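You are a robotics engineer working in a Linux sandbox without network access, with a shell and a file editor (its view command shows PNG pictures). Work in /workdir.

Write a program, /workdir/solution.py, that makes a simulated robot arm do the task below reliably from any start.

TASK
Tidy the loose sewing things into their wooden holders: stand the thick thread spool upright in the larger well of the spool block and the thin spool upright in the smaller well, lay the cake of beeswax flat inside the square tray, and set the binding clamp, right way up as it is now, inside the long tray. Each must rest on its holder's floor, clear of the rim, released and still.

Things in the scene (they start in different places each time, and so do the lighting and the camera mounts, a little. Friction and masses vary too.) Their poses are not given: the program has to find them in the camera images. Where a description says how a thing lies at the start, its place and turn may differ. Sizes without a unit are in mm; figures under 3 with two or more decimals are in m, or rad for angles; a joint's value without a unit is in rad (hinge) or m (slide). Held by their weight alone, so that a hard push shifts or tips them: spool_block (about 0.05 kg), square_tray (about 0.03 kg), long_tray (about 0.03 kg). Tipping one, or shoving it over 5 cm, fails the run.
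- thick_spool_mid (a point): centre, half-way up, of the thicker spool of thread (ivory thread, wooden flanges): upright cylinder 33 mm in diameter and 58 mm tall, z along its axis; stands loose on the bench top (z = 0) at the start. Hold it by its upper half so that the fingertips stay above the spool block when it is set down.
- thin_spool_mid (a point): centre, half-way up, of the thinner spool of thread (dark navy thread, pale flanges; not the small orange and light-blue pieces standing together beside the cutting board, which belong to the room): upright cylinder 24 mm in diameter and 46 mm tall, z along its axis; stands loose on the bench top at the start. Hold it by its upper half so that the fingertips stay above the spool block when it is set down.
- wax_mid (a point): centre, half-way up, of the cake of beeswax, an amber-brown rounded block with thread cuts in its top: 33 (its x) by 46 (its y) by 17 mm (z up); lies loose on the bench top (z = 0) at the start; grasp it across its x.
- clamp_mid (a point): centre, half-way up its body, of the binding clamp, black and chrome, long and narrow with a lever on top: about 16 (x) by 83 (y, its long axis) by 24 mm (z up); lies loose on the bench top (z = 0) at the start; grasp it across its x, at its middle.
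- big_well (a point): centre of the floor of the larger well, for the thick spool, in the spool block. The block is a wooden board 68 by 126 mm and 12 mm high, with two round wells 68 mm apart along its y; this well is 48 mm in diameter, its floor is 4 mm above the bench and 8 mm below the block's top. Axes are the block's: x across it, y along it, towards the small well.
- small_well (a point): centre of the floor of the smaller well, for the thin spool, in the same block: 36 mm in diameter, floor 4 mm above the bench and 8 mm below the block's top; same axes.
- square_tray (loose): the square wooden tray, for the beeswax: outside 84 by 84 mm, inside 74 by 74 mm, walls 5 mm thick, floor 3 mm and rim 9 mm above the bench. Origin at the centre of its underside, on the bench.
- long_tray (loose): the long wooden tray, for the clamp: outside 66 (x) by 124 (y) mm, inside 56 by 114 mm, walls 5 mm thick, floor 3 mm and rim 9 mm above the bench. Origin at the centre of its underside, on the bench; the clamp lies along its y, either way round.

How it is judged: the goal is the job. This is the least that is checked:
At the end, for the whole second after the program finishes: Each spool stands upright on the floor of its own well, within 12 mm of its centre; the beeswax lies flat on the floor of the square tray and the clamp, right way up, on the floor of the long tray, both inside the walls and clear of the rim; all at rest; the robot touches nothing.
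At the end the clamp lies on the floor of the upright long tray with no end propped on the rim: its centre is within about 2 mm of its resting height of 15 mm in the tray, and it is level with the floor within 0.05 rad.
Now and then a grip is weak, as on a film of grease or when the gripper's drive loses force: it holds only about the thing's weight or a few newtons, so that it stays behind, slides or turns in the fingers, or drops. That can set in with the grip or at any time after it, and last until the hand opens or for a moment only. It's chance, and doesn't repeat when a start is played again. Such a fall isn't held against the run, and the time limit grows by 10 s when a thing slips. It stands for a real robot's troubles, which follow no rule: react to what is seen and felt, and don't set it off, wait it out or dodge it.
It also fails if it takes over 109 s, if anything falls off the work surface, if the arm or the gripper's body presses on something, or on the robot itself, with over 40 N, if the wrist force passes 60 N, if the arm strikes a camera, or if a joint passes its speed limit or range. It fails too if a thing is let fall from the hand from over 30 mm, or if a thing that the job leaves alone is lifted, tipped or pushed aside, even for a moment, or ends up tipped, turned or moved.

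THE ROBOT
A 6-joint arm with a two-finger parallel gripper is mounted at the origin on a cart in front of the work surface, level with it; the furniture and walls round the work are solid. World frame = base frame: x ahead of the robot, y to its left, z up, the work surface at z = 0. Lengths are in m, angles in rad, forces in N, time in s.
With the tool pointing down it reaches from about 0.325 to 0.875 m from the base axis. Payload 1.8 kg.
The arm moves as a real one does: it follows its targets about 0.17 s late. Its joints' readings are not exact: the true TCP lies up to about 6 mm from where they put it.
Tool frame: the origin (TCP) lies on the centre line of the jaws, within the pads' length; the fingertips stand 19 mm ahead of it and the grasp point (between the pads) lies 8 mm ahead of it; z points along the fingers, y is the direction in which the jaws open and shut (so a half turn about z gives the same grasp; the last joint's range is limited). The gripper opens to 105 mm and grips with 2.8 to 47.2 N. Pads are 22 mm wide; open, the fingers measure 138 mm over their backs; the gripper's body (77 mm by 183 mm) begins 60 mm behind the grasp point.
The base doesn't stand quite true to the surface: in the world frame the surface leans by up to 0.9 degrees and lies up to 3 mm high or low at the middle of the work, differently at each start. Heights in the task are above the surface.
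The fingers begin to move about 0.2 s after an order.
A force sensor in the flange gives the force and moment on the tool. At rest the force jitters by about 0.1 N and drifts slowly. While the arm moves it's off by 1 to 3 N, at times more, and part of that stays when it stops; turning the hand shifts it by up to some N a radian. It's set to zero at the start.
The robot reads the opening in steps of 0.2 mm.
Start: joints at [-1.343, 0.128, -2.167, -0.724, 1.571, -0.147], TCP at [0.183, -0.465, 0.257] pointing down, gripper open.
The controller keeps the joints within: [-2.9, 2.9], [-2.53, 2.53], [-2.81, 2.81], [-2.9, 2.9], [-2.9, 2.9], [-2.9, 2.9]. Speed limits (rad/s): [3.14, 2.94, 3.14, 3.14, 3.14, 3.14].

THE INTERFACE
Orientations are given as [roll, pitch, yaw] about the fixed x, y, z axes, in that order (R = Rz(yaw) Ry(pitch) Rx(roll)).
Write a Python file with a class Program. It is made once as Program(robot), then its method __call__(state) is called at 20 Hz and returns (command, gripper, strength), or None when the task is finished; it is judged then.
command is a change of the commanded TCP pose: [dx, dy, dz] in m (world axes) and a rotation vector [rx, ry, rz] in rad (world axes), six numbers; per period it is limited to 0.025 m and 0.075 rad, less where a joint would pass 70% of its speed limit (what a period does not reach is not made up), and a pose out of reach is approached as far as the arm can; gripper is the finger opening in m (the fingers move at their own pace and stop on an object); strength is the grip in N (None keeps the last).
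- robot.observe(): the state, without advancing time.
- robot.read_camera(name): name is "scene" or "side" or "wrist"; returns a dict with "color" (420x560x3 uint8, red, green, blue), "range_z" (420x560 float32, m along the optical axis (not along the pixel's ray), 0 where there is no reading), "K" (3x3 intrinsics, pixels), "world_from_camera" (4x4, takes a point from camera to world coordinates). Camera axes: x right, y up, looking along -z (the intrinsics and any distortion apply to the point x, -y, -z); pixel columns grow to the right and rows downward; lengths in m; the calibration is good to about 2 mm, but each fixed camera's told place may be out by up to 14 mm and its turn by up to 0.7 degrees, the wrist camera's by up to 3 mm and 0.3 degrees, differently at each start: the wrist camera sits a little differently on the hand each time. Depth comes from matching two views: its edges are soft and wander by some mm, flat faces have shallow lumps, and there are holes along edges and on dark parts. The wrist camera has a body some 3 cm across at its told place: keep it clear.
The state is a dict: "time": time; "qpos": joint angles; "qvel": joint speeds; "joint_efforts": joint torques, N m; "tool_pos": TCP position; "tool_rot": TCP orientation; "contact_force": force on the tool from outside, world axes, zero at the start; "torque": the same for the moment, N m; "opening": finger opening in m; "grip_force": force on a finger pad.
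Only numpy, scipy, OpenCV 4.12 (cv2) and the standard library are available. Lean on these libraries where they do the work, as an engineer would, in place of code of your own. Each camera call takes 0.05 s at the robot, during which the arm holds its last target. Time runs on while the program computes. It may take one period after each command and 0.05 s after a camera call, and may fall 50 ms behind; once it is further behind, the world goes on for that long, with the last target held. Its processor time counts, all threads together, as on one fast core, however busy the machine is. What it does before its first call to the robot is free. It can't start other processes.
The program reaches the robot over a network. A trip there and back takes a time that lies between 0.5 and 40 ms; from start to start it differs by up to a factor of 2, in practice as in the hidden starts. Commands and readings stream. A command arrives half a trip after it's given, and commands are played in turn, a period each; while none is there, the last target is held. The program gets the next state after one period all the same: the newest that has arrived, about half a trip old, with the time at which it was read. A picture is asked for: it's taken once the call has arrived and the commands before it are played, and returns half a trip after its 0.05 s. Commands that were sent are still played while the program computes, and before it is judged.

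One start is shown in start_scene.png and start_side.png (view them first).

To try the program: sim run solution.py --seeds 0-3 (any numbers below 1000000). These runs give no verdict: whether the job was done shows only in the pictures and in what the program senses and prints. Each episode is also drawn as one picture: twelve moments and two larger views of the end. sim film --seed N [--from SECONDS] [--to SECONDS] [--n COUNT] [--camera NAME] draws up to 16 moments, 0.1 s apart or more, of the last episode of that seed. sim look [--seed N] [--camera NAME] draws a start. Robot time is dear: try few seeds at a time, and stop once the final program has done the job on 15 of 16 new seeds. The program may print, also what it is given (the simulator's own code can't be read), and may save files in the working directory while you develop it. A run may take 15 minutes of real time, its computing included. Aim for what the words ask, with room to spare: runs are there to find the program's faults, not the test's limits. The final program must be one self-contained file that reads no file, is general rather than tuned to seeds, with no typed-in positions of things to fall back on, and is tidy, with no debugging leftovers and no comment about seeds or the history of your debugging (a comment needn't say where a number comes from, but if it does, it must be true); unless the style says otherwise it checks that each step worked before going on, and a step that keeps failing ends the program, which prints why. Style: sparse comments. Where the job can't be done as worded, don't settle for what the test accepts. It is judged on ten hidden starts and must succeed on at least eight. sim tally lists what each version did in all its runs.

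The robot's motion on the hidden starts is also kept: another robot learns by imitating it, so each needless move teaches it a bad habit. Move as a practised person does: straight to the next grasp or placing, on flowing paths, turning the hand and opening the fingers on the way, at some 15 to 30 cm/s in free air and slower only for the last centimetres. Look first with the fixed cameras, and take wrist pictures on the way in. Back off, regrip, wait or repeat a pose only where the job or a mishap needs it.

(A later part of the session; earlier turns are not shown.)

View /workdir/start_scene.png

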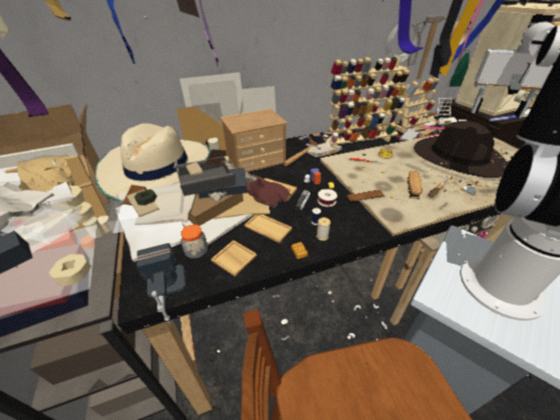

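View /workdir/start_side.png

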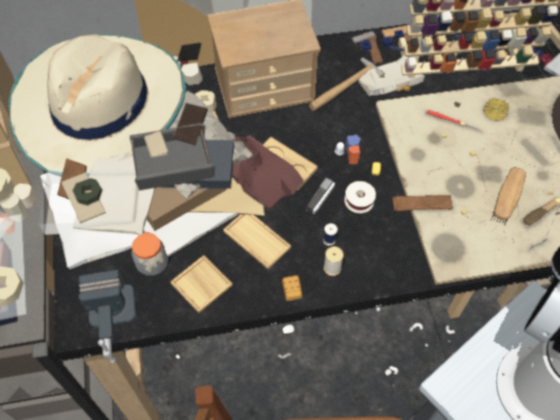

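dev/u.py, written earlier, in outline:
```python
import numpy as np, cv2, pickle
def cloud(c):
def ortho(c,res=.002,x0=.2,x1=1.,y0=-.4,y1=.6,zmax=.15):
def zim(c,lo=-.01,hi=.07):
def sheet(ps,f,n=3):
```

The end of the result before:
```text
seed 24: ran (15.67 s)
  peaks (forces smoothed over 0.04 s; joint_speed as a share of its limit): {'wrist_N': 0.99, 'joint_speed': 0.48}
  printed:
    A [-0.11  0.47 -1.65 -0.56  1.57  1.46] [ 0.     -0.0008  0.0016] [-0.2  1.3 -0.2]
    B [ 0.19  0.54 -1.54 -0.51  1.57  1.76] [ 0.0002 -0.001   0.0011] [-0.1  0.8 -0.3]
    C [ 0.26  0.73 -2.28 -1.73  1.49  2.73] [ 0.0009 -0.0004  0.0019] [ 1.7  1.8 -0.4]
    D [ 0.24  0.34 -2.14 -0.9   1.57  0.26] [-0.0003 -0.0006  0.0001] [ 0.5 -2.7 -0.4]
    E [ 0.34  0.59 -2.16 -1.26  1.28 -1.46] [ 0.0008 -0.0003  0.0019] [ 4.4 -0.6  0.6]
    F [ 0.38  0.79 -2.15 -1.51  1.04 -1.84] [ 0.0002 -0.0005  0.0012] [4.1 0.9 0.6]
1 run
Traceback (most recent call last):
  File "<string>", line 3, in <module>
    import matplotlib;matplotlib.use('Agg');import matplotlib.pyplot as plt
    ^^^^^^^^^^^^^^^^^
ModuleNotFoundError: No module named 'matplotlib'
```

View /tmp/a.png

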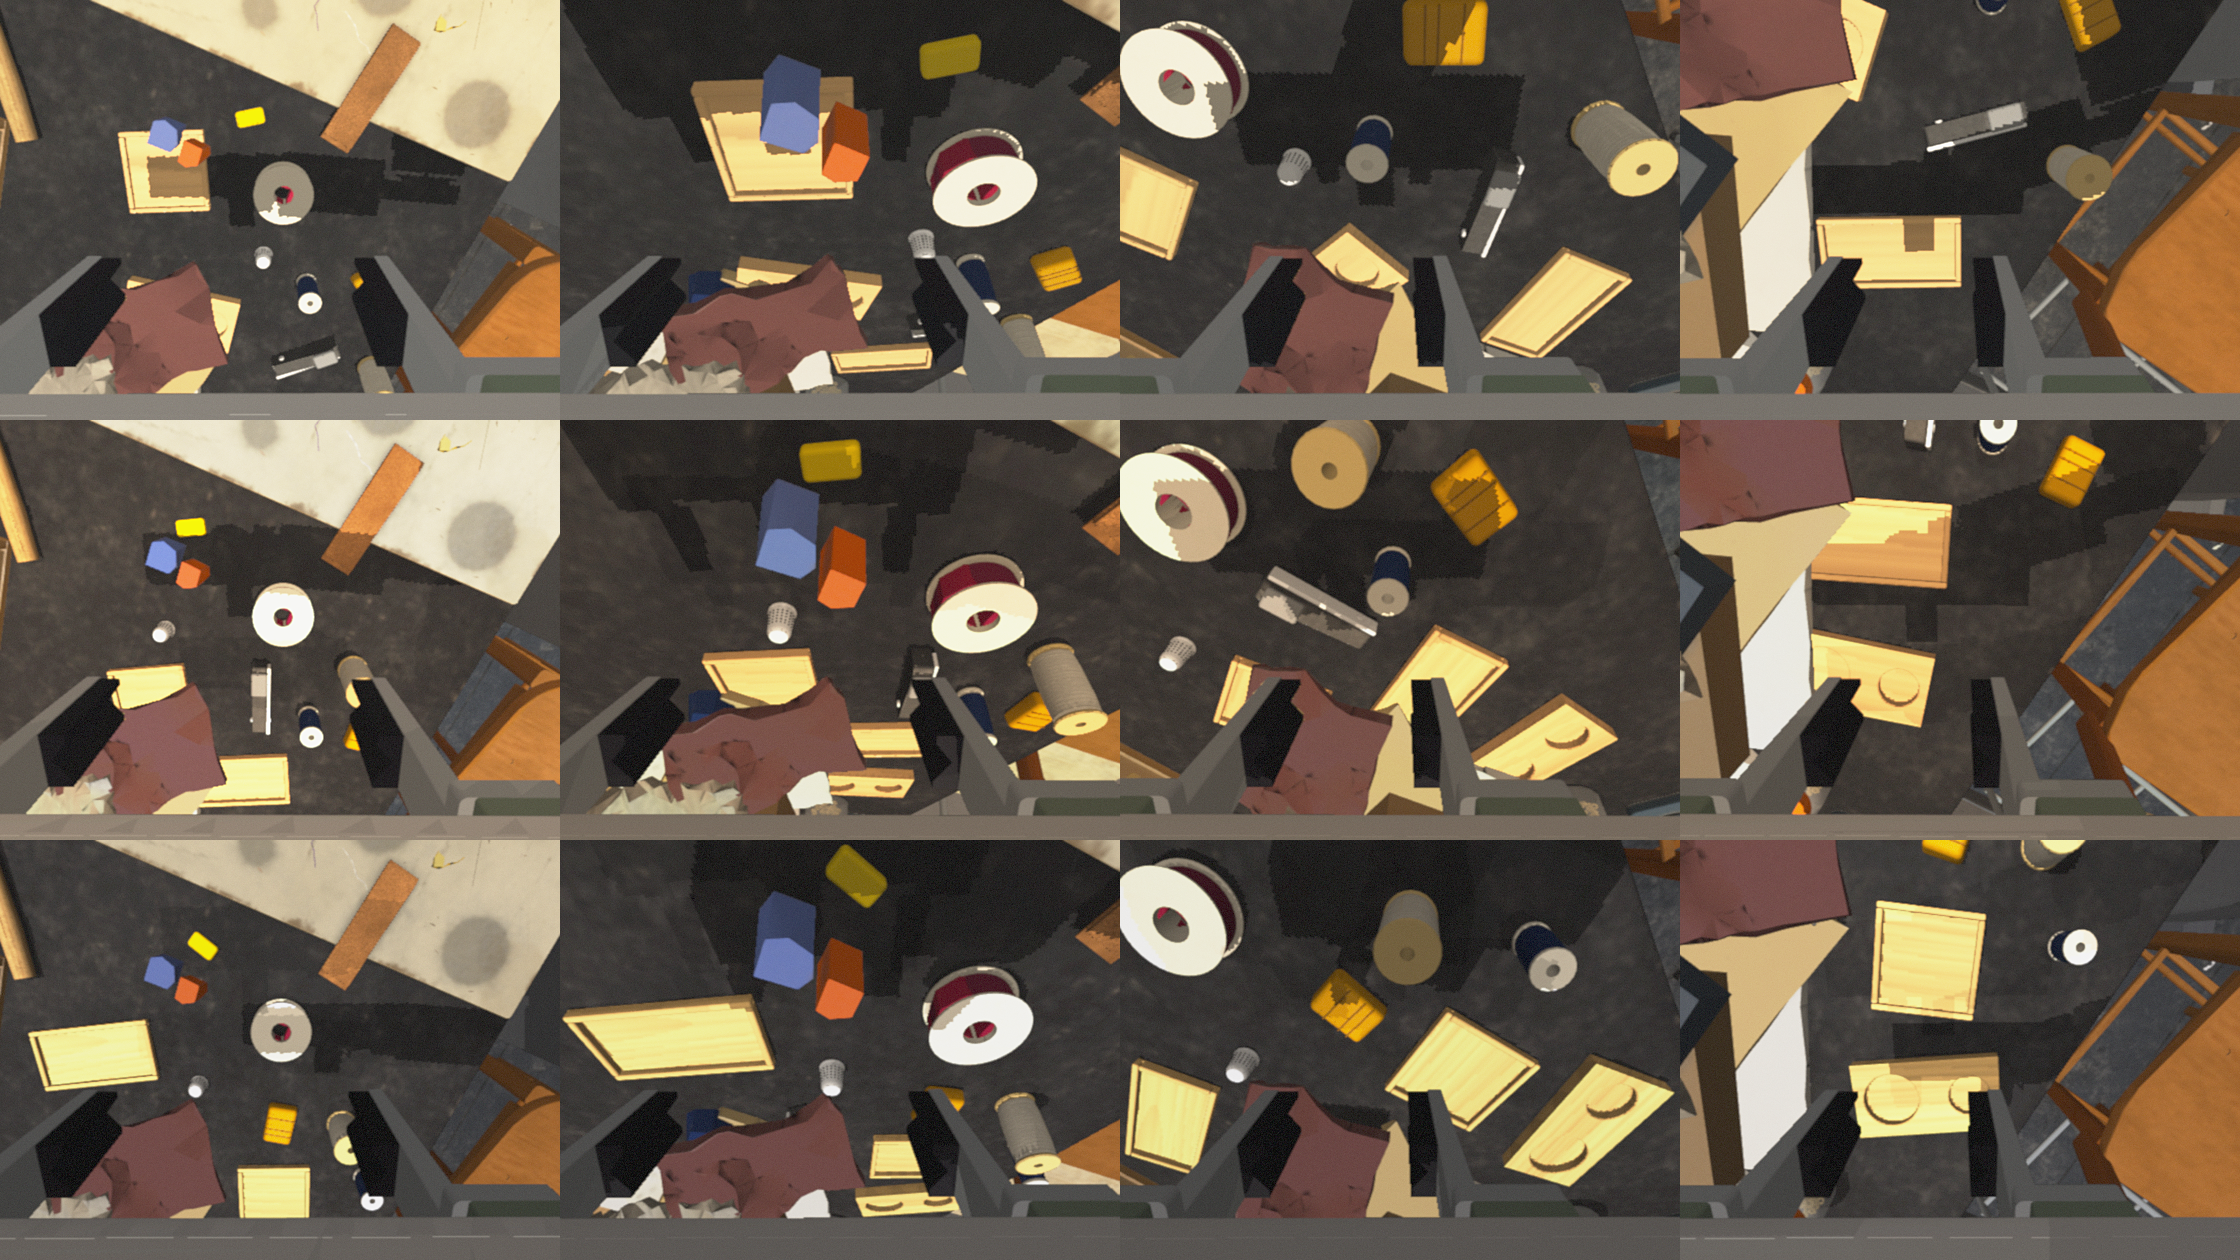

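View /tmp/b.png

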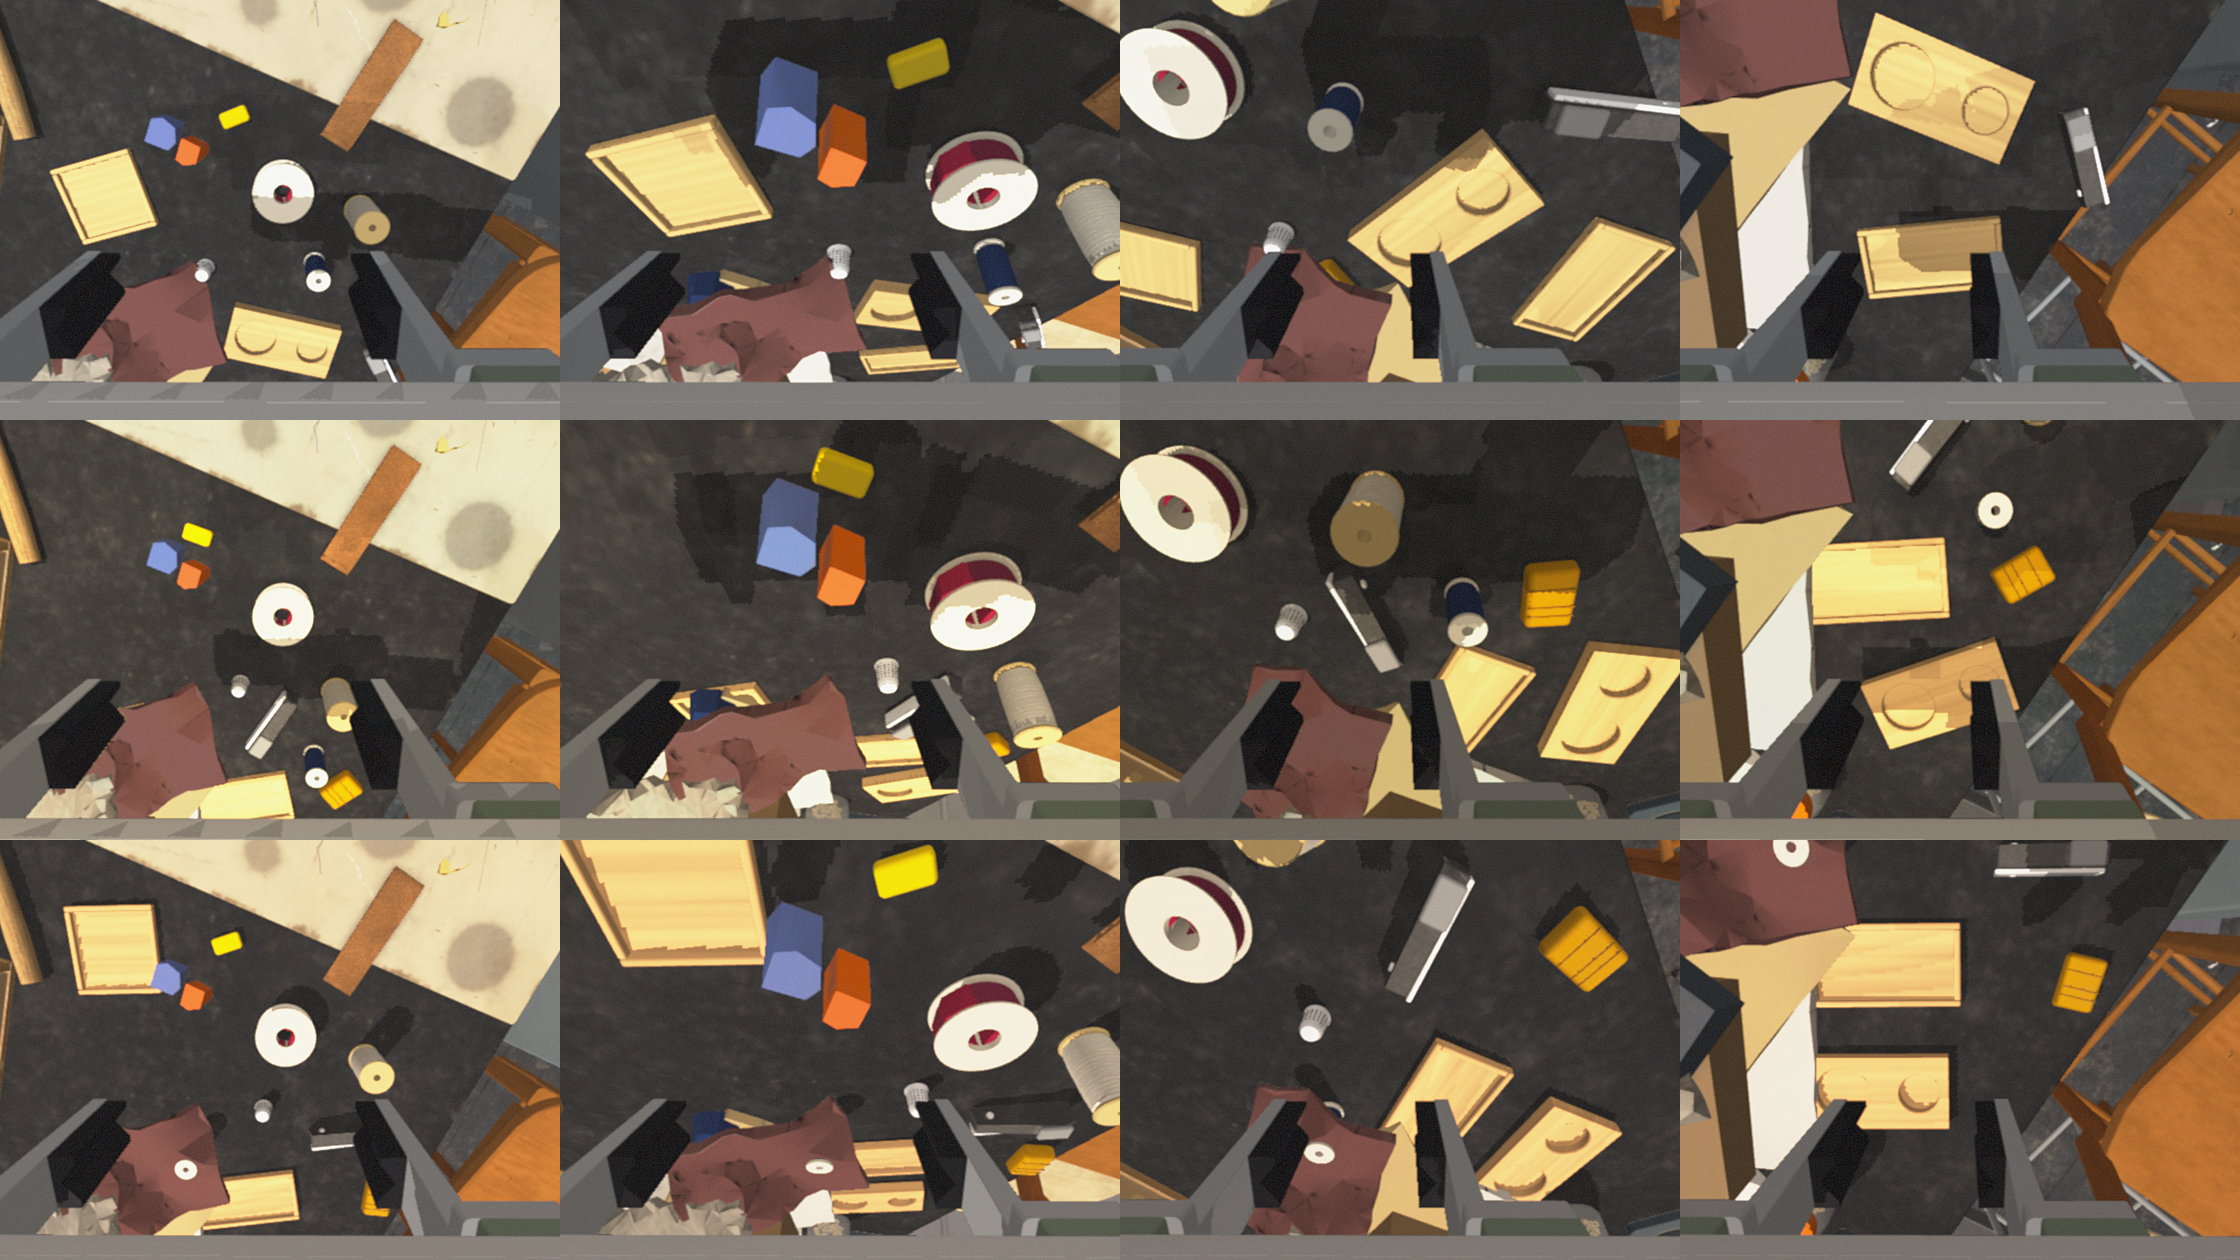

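```bash
cd /workdir/dev; python3 -c "
from u import *
p,l=pickle.load(open('../data/sw24.pkl','rb'))
im=[x['color'][...,::-1] for x in p[3:]]
cv2.imwrite('/tmp/b.png',np.vstack([np.hstack(im[:3]),np.hstack(im[3:])]))
C,Z=fuse(p[3:5]+[p[6]],res=.0015)
V=cv2.applyColorMap((np.clip(Z/.2,0,1)*255).astype(np.uint8),cv2.COLORMAP_TURBO);V[Z<-.5]=0
C,V=[cv2.resize(x,None,fx=2.4,fy=2.4,interpolation=0) for x in (C,V)];k=1600
for x in np.arange(.45,.9,.05):
  for y in np.arange(-.1,.45,.05):
    q=(int((.45-y)*k),int((.9-x)*k));z=Z[int((.9-x)/.0015),int((.45-y)/.0015)]
    cv2.circle(V,q,2,(255,255,255),-1);cv2.putText(V,'%d'%(z*1000),q,0,.45,(255,255,255));cv2.circle(C,q,2,(0,255,0),-1);cv2.putText(C,'%d,%d'%(round(x*100),round(y*100)),q,0,.4,(0,255,0))
cv2.imwrite('/tmp/a.png',np.hstack([C,V]))
"
```

View /tmp/a.png

View /tmp/b.png

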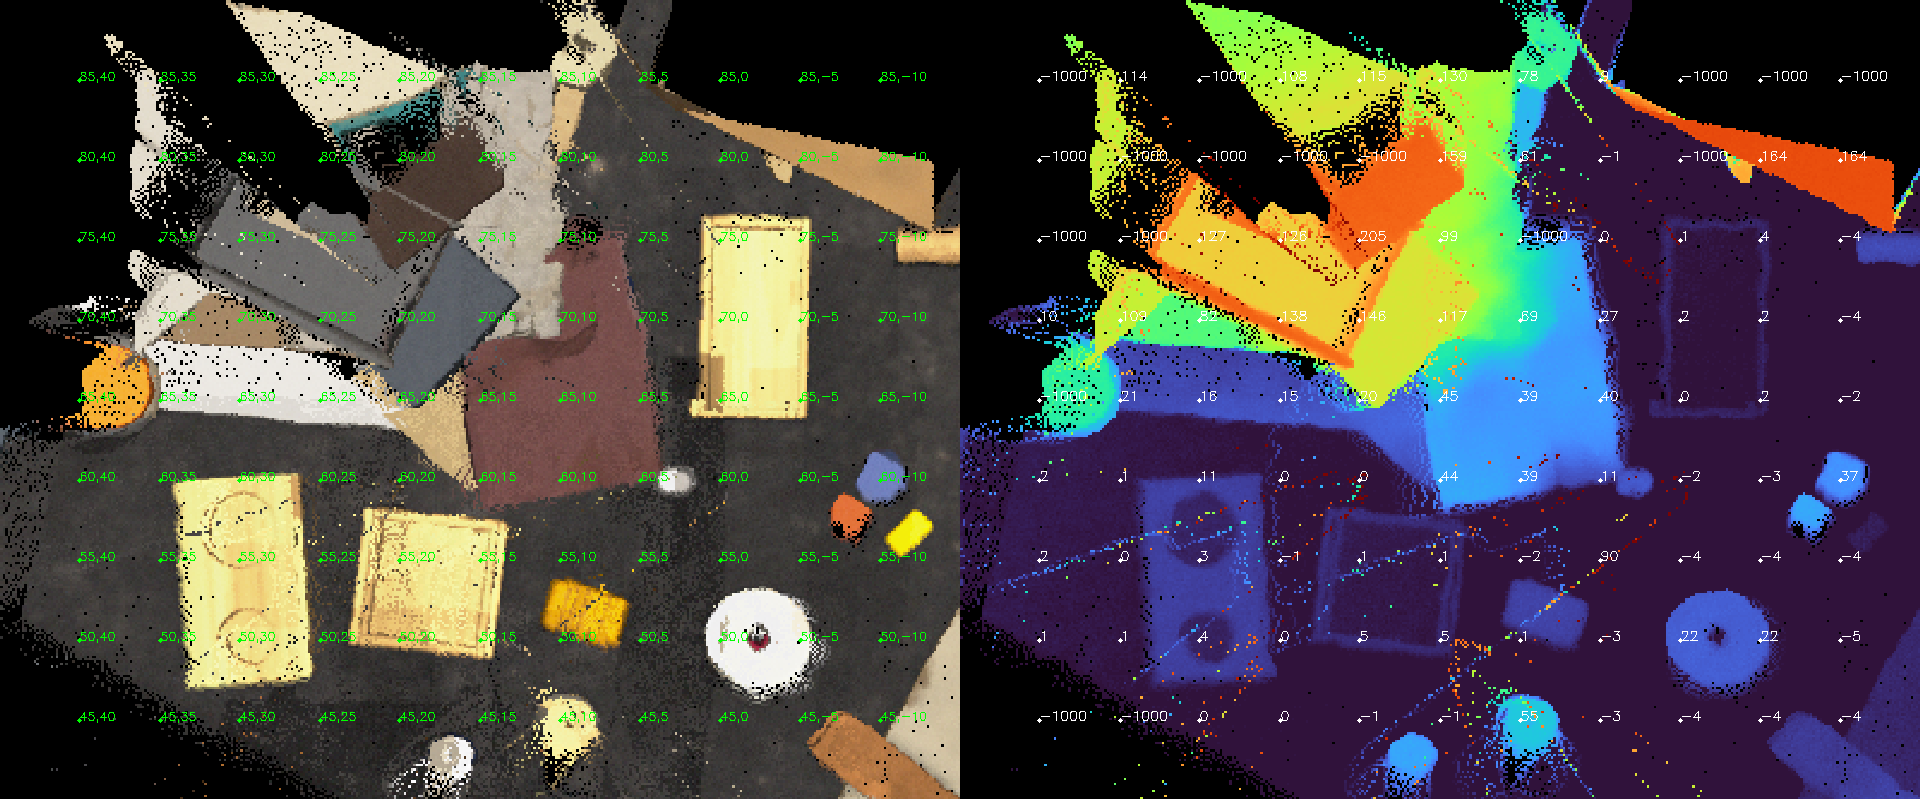

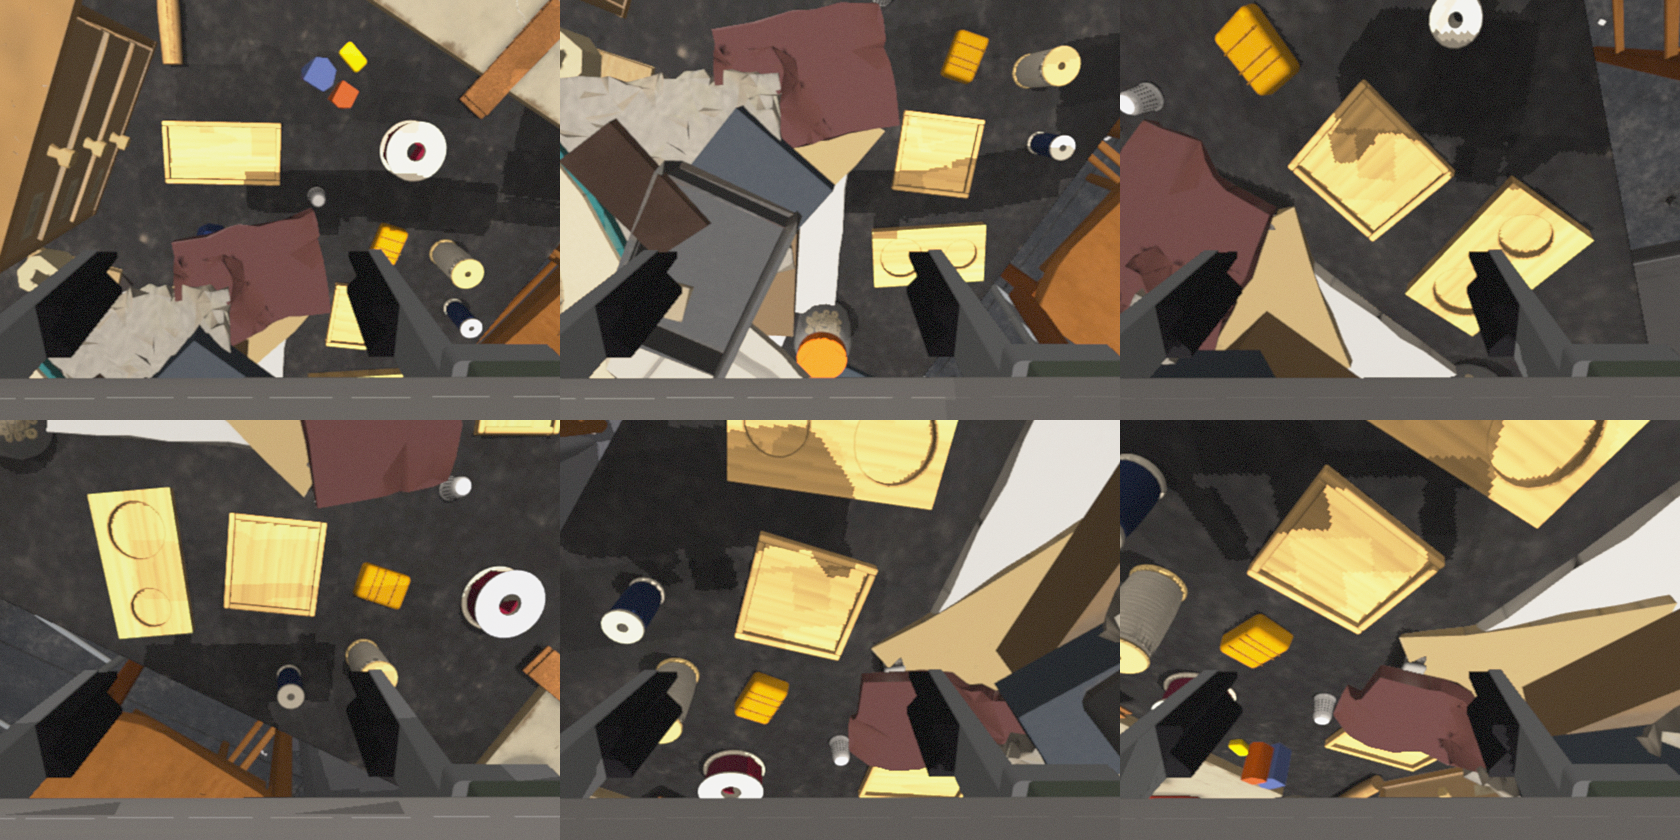

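```bash
cd /workdir/dev; cat > fk.py <<'E'
from u import *
import glob
from scipy.spatial.transform import Rotation as Rot
np.set_printoptions(precision=4,suppress=True,linewidth=150)
Q=[];P=[];R=[]
for f in ('sv33','sw24','sv3'):
    p,l=pickle.load(open('../data/%s.pkl'%f,'rb'))
    for st,_,_ in l: Q.append(st['qpos']);P.append(st['tool_pos']);R.append(Rot.from_euler('xyz',st['tool_rot']).as_matrix())
Q=np.array(Q);P=np.array(P);R=np.array(R)
c,s=np.cos(Q[:,0]),np.sin(Q[:,0]);er=np.c_[c,s,0*c];et=np.c_[-s,c,0*c];ez=np.tile([0,0,1.],(len(c),1))
L=lambda a:er*np.sin(a)[:,None]+ez*np.cos(a)[:,None]
a2=Q[:,1];a3=a2-Q[:,2];a4=a3+Q[:,3]
A=np.stack([ez,L(a2),L(a3),L(a4),et,R[:,:,2]],-1).reshape(-1,6)
x=np.linalg.lstsq(A,P.ravel(),rcond=None)[0];print(x,np.abs(A@x-P.ravel()).max())
z=R[:,:,2];print(np.abs((z*L(a4)).sum(1)).max(), np.abs((z*et).sum(1)+np.cos(Q[:,4])).max())
xx=R[:,:,0];print(np.abs((xx*L(a4)).sum(1)-np.cos(Q[:,5])).max())
im=[]
for f in sorted(glob.glob('../data/s[vw]*.pkl')):
    p,l=pickle.load(open(f,'rb'));c=p[2];st=c['st']
    T=np.eye(4);T[:3,:3]=Rot.from_euler('xyz',st['tool_rot']).as_matrix();T[:3,3]=st['tool_pos']
    M=np.linalg.inv(T)@c['world_from_camera'];print(f,M[:3,3],Rot.from_matrix(M[:3,:3]).as_euler('xyz',degrees=True),c['K'][[0,0,1],[0,2,2]])
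    W,ok=cloud(c);t=(W-T[:3,3])@T[:3,:3];m=ok&(t[...,2]<.04);t=t[m];col=c['color'][m][:,::-1]
    if len(im)<3:
      o=np.full((3,400,640,3),(60,120,60),np.uint8)
      for k,(a,b) in enumerate([(1,2),(0,2),(1,0)]):
        o[k][np.clip((t[:,b]*3500+(300 if b==2 else 150)).astype(int),0,399),np.clip((t[:,a]*3500+320).astype(int),0,639)]=col
        for g in range(-9,10):
          for h in range(-8,8): cv2.circle(o[k],(320+35*g,(300 if b==2 else 150)+35*h),1,(0,0,255) if g*h else (255,255,255),-1)
      im.append(np.vstack(o))
cv2.imwrite('/tmp/a.png',np.hstack(im))
E
python3 fk.py
```

View /tmp/a.png

```text
[0.277  0.3937 0.3212 0.2038 0.0731 0.1972] 1.3322676295501878e-15
9.43689570931383e-16 6.320898665590491e-16
7.216449660063518e-16
../data/sv11.pkl [ 0.0798  0.0189 -0.1344] [163.0321  -0.0415  89.9701] [369.3509 278.0512 207.64  ]
../data/sv24.pkl [ 0.0798  0.0189 -0.1344] [163.0295  -0.043   89.9689] [369.3509 278.0512 207.64  ]
../data/sv28.pkl [ 0.0798  0.0189 -0.1343] [163.0275  -0.0437  89.9684] [369.3509 278.0512 207.64  ]
../data/sv3.pkl [ 0.0798  0.0189 -0.1344] [163.029   -0.0431  89.9679] [369.3509 278.0512 207.64  ]
../data/sv33.pkl [ 0.0798  0.0189 -0.1344] [163.0331  -0.0423  89.9692] [369.3509 278.0512 207.64  ]
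../data/sv34.pkl [ 0.0798  0.0189 -0.1344] [163.0302  -0.0423  89.9695] [369.3509 278.0512 207.64  ]
../data/sv8.pkl [ 0.0798  0.0189 -0.1344] [163.0304  -0.0434  89.9691] [369.3509 278.0512 207.64  ]
../data/sw24.pkl [ 0.0798  0.0189 -0.1344] [163.0295  -0.043   89.9689] [369.3509 278.0512 207.64  ]
```

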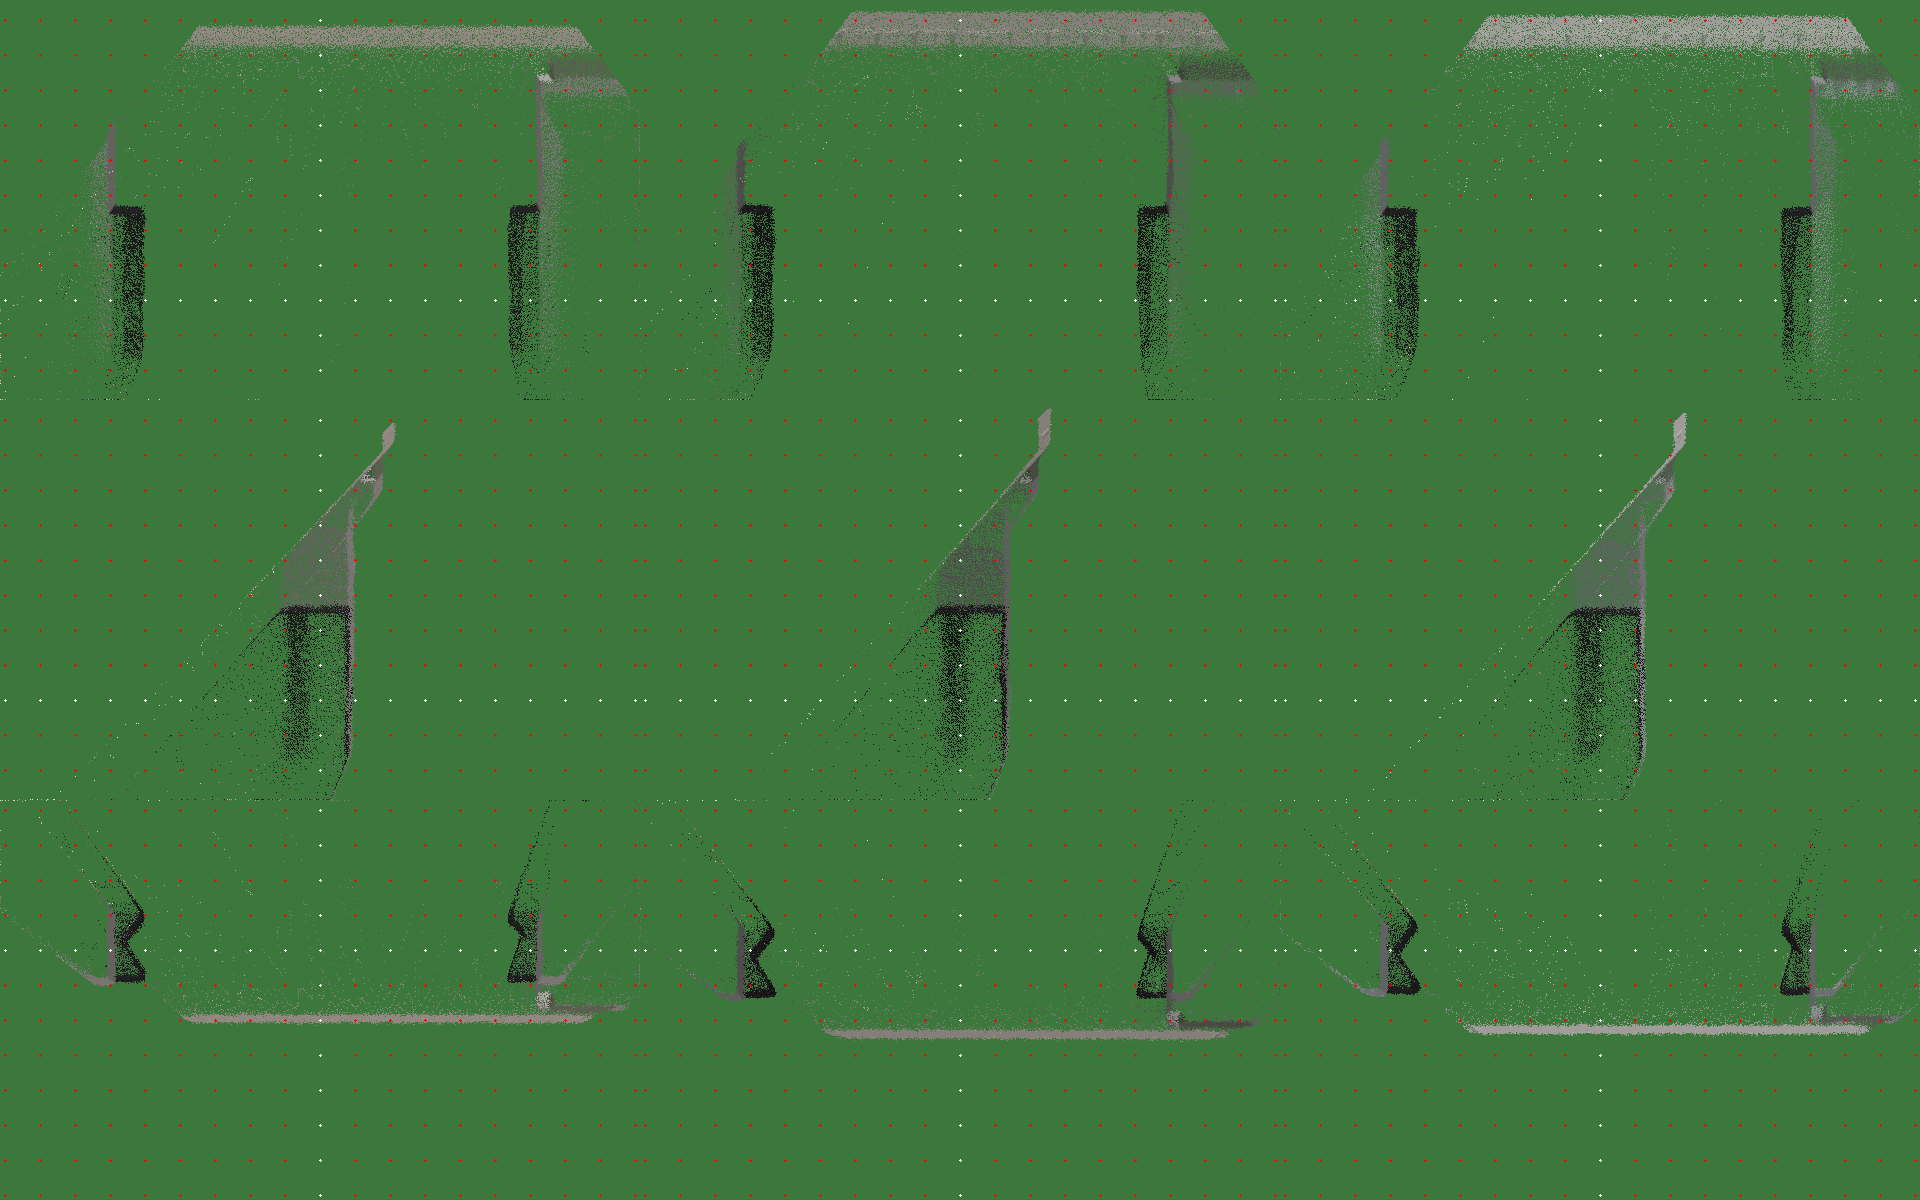

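```bash
cd /workdir/dev; cat > cal.py <<'E'
from u import *
import glob
from scipy.spatial.transform import Rotation as Rot
np.set_printoptions(precision=2,suppress=True,linewidth=170)
for f in sorted(glob.glob('../data/s[v]*.pkl'))+['../data/pr13.pkl']:
    p,l=pickle.load(open(f,'rb'));c=p[2];st=c['st']
    T=np.eye(4);T[:3,:3]=Rot.from_euler('xyz',st['tool_rot']).as_matrix();T[:3,3]=st['tool_pos']
    W,ok=cloud(c);t=(W-T[:3,3])@T[:3,:3];V=c['color'].max(2);cam=(c['world_from_camera'][:3,3]-T[:3,3])@T[:3,:3]
    x,y,z=[t[...,i] for i in range(3)];half=st['opening']/2
    m=ok&(z>-.05)&(z<-.033)&(abs(x)<.006)&(abs(abs(y)-half-.009)<.006)
    yl,yr=np.median(y[m&(y<0)]),np.median(y[m&(y>0)]);dy=(yl+yr)/2
    m=ok&(z>-.018)&(z<.005)&(abs(abs(y-dy)-half-.005)<.002)&(x>.004)&(x<.02);xx=np.median(x[m])
    m=ok&(z>-.034)&(z<-.018)&(abs(abs(y-dy)-half-.006)<.0015)&(abs(x-xx+.008)<.005);zz=np.median(z[m])
    # tip through the silhouette
    K=c['K'];v,u=np.mgrid[:420,:560];d=np.stack([(u-K[0,2])/K[0,0],-(v-K[1,2])/K[1,1],-1+0*u],-1)@c['world_from_camera'][:3,:3].T@T[:3,:3]
    q=cam+d*((xx-cam[0])/d[...,0])[...,None]
    m=(abs(abs(q[...,1]-dy)-half-.005)<.002)&(q[...,2]>0)&(q[...,2]<.026)&(V<90)
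    tip=np.percentile(q[m][:,2],99)
    print(f,np.array([yr-yl,dy,xx,zz,tip,tip-zz])*1000)
    off=np.array([xx-.011,dy,tip-.019])
    for c in p[3:]:
        R=Rot.from_euler('xyz',c['st']['tool_rot']).as_matrix()
        W,ok=cloud(c);W=W-R@off;m=ok&(c['color'].max(2)<90)&(abs(W[...,2])<.015)&(W[...,0]<.8);Q=W[m][::5]
        for tol in (.008,.004,.003):
            A=np.c_[np.ones(len(Q)),Q[:,0]-.52,Q[:,1]-.08];k=np.linalg.lstsq(A,Q[:,2],rcond=None)[0];r=Q[:,2]-A@k;Q=Q[abs(r)<tol]
        # reel centre
        h=W[...,2]-(k[0]+k[1]*(W[...,0]-.52)+k[2]*(W[...,1]-.08))
        m=ok&(np.hypot(W[...,0]-.495,W[...,1]+.025)<.05)&(h>.022)&(h<.032)&(c['color'].min(2)>90)
        s=''
        if m.sum()>500:
            (a,b),rr=cv2.minEnclosingCircle(W[m][:,:2].astype('f')*1000);s=np.array([a,b,rr,np.median(h[m])*1000])
        print('   ',c['tag'],k*1000,round(r.std()*1000,2),s)
E
python3 cal.py
```

```text
../data/sv11.pkl [122.34   1.57   8.23 -25.73  17.75  43.48]
    mov [-5.74 -0.83  1.02] 0.98 [498.05 -22.53  30.23  25.68]
    mov [-6.07 -1.87  0.34] 0.94 [497.05 -22.03  29.84  25.44]
    A [-6.4  -1.88  0.4 ] 0.92 [497.16 -22.4   29.91  25.62]
    mov [-6.64 -1.27  0.48] 0.85 [498.8  -21.88  30.36  25.62]
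    B [-6.43 -0.24  1.11] 0.79 [497.44 -20.49  32.62  25.65]
    mov [-6.72  0.07  0.75] 0.77 [498.84 -21.38  30.5   25.7 ]
    C [-7.45  0.87 -0.19] 0.76 [499.83 -23.18  31.14  25.79]
    D [-7.8  -2.46 -3.64] 0.84 
../data/sv24.pkl [122.61  -1.26  12.72 -25.8   17.76  43.56]
    mov [-2.54  8.93 15.86] 0.94 [499.04 -23.19  30.66  25.67]
    mov [-3.21  8.12 15.32] 0.92 [498.46 -23.19  30.3   25.49]
    A [-3.76  8.1  14.71] 0.92 [499.44 -23.28  28.86  25.7 ]
    mov [-4.13  8.89 15.  ] 0.86 [499.45 -23.41  30.13  25.7 ]
    B [-4.64  9.89 15.3 ] 0.79 [499.37 -21.43  31.7   25.72]
    mov [-4.61  8.64 12.92] 0.79 [499.8  -22.64  30.58  25.89]
    C [-4.38  5.85  9.88] 0.82 [500.04 -24.31  31.5   25.74]
    D [-4.59  7.76 11.39] 0.84 
../data/sv28.pkl [122.35  -0.43  11.67 -25.06  17.91  42.96]
    mov [-2.5   4.61  2.91] 0.94 [499.9  -23.77  29.95  25.65]
    mov [-2.78  3.4   2.43] 0.93 [498.77 -23.88  30.64  25.81]
    A [-2.9   2.69  1.91] 0.94 [497.97 -22.79  30.27  25.74]
    mov [-2.98  3.15  1.48] 0.85 [499.28 -22.33  30.44  25.85]
    B [-2.79  3.62  2.24] 0.77 [499.09 -20.85  32.64  25.91]
    mov [-2.66  1.61  1.52] 0.79 [498.94 -21.83  30.87  25.86]
    C [-2.95 -0.34  1.69] 0.79 [500.13 -23.81  31.34  25.83]
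    D [-2.74  2.69 -2.07] 0.88 
../data/sv3.pkl [122.67   1.16  10.67 -27.45  15.87  43.31]
    mov [-5.74 14.7  11.08] 0.93 [500.64 -21.12  30.08  25.6 ]
    mov [-6.7  13.64  9.95] 0.91 [498.98 -21.59  30.16  25.73]
    A [-7.39 13.36  9.34] 0.91 [499.65 -22.43  29.72  25.61]
    mov [-7.55 14.29  9.92] 0.85 [499.13 -21.89  30.37  25.93]
    B [-7.67 14.79  9.51] 0.75 [498.09 -20.12  32.16  25.89]
    mov [-7.84 14.39  7.32] 0.78 [499.97 -21.85  30.92  25.86]
    C [-7.89 13.    3.64] 0.79 [500.02 -24.85  31.99  25.85]
    D [-8.76 13.07  6.27] 0.83 
../data/sv33.pkl [123.04   0.83  12.94 -25.38  18.11  43.49]
    mov [ -4.92 -13.7    2.47] 0.92 [501.21 -22.61  30.17  25.78]
    mov [ -5.69 -14.79   1.44] 0.92 [499.93 -22.92  30.09  25.86]
    mov [ -6.07 -15.24   1.09] 0.92 [498.42 -23.09  30.25  25.89]
    top [ -6.32 -15.78   0.79] 0.93 [498.82 -23.71  30.03  25.7 ]
    right [ -5.83 -14.07  -0.42] 0.83 [498.26 -21.42  30.82  25.93]
    front20 [ -5.81 -15.75  -3.18] 0.82 [499.97 -23.84  30.86  25.93]
    front37 [ -5.22 -16.48  -2.32] 0.78 [501.56 -21.87  32.47  25.9 ]
    front50 [ -4.96 -17.21  -1.59] 0.68 [516.36  -7.57  22.41  26.03]
../data/sv34.pkl [122.63  -0.68   8.47 -26.47  16.4   42.87]
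    mov [-7.63 -8.39  8.4 ] 0.92 [497.82 -20.61  31.7   25.8 ]
    mov [-8.06 -9.84  7.72] 0.9 [497.68 -21.58  31.02  25.64]
    A [ -8.34 -10.08   7.41] 0.91 [498.59 -22.65  29.52  25.7 ]
    mov [-8.26 -9.23  7.47] 0.84 [498.83 -21.61  30.72  25.74]
    B [-7.84 -7.77  7.43] 0.74 [498.81 -19.84  32.51  25.84]
    mov [-7.98 -8.1   7.17] 0.78 [498.63 -21.2   31.05  25.97]
    C [-8.57 -8.67  6.27] 0.78 [501.02 -23.74  31.39  26.03]
    D [ -9.06 -10.12   3.2 ] 0.85 
../data/sv8.pkl [122.59  -0.36   9.61 -27.08  16.87  43.95]
    mov [-2.92 -9.89  5.31] 0.91 [499.83 -22.09  30.99  25.6 ]
    mov [ -3.49 -11.09   4.36] 0.91 [499.69 -21.42  30.89  25.78]
    A [ -3.93 -11.3    3.83] 0.9 [499.06 -22.74  29.86  25.68]
    mov [ -4.05 -11.47   3.76] 0.85 [498.35 -22.04  30.53  25.76]
    B [ -3.84 -10.93   4.5 ] 0.75 [496.51 -21.03  32.85  25.74]
    mov [ -4.13 -10.41   3.68] 0.77 [498.7  -21.42  30.59  25.85]
    C [ -4.68 -10.09   2.32] 0.77 [499.85 -23.58  31.48  25.83]
    D [ -5.15 -11.49   0.09] 0.84 
../data/pr13.pkl [122.91   2.26   9.88 -26.95  16.53  43.49]
    closed [ -5.02 -15.53   4.33] 0.72 [513.05  -0.63   9.12  25.97]
```

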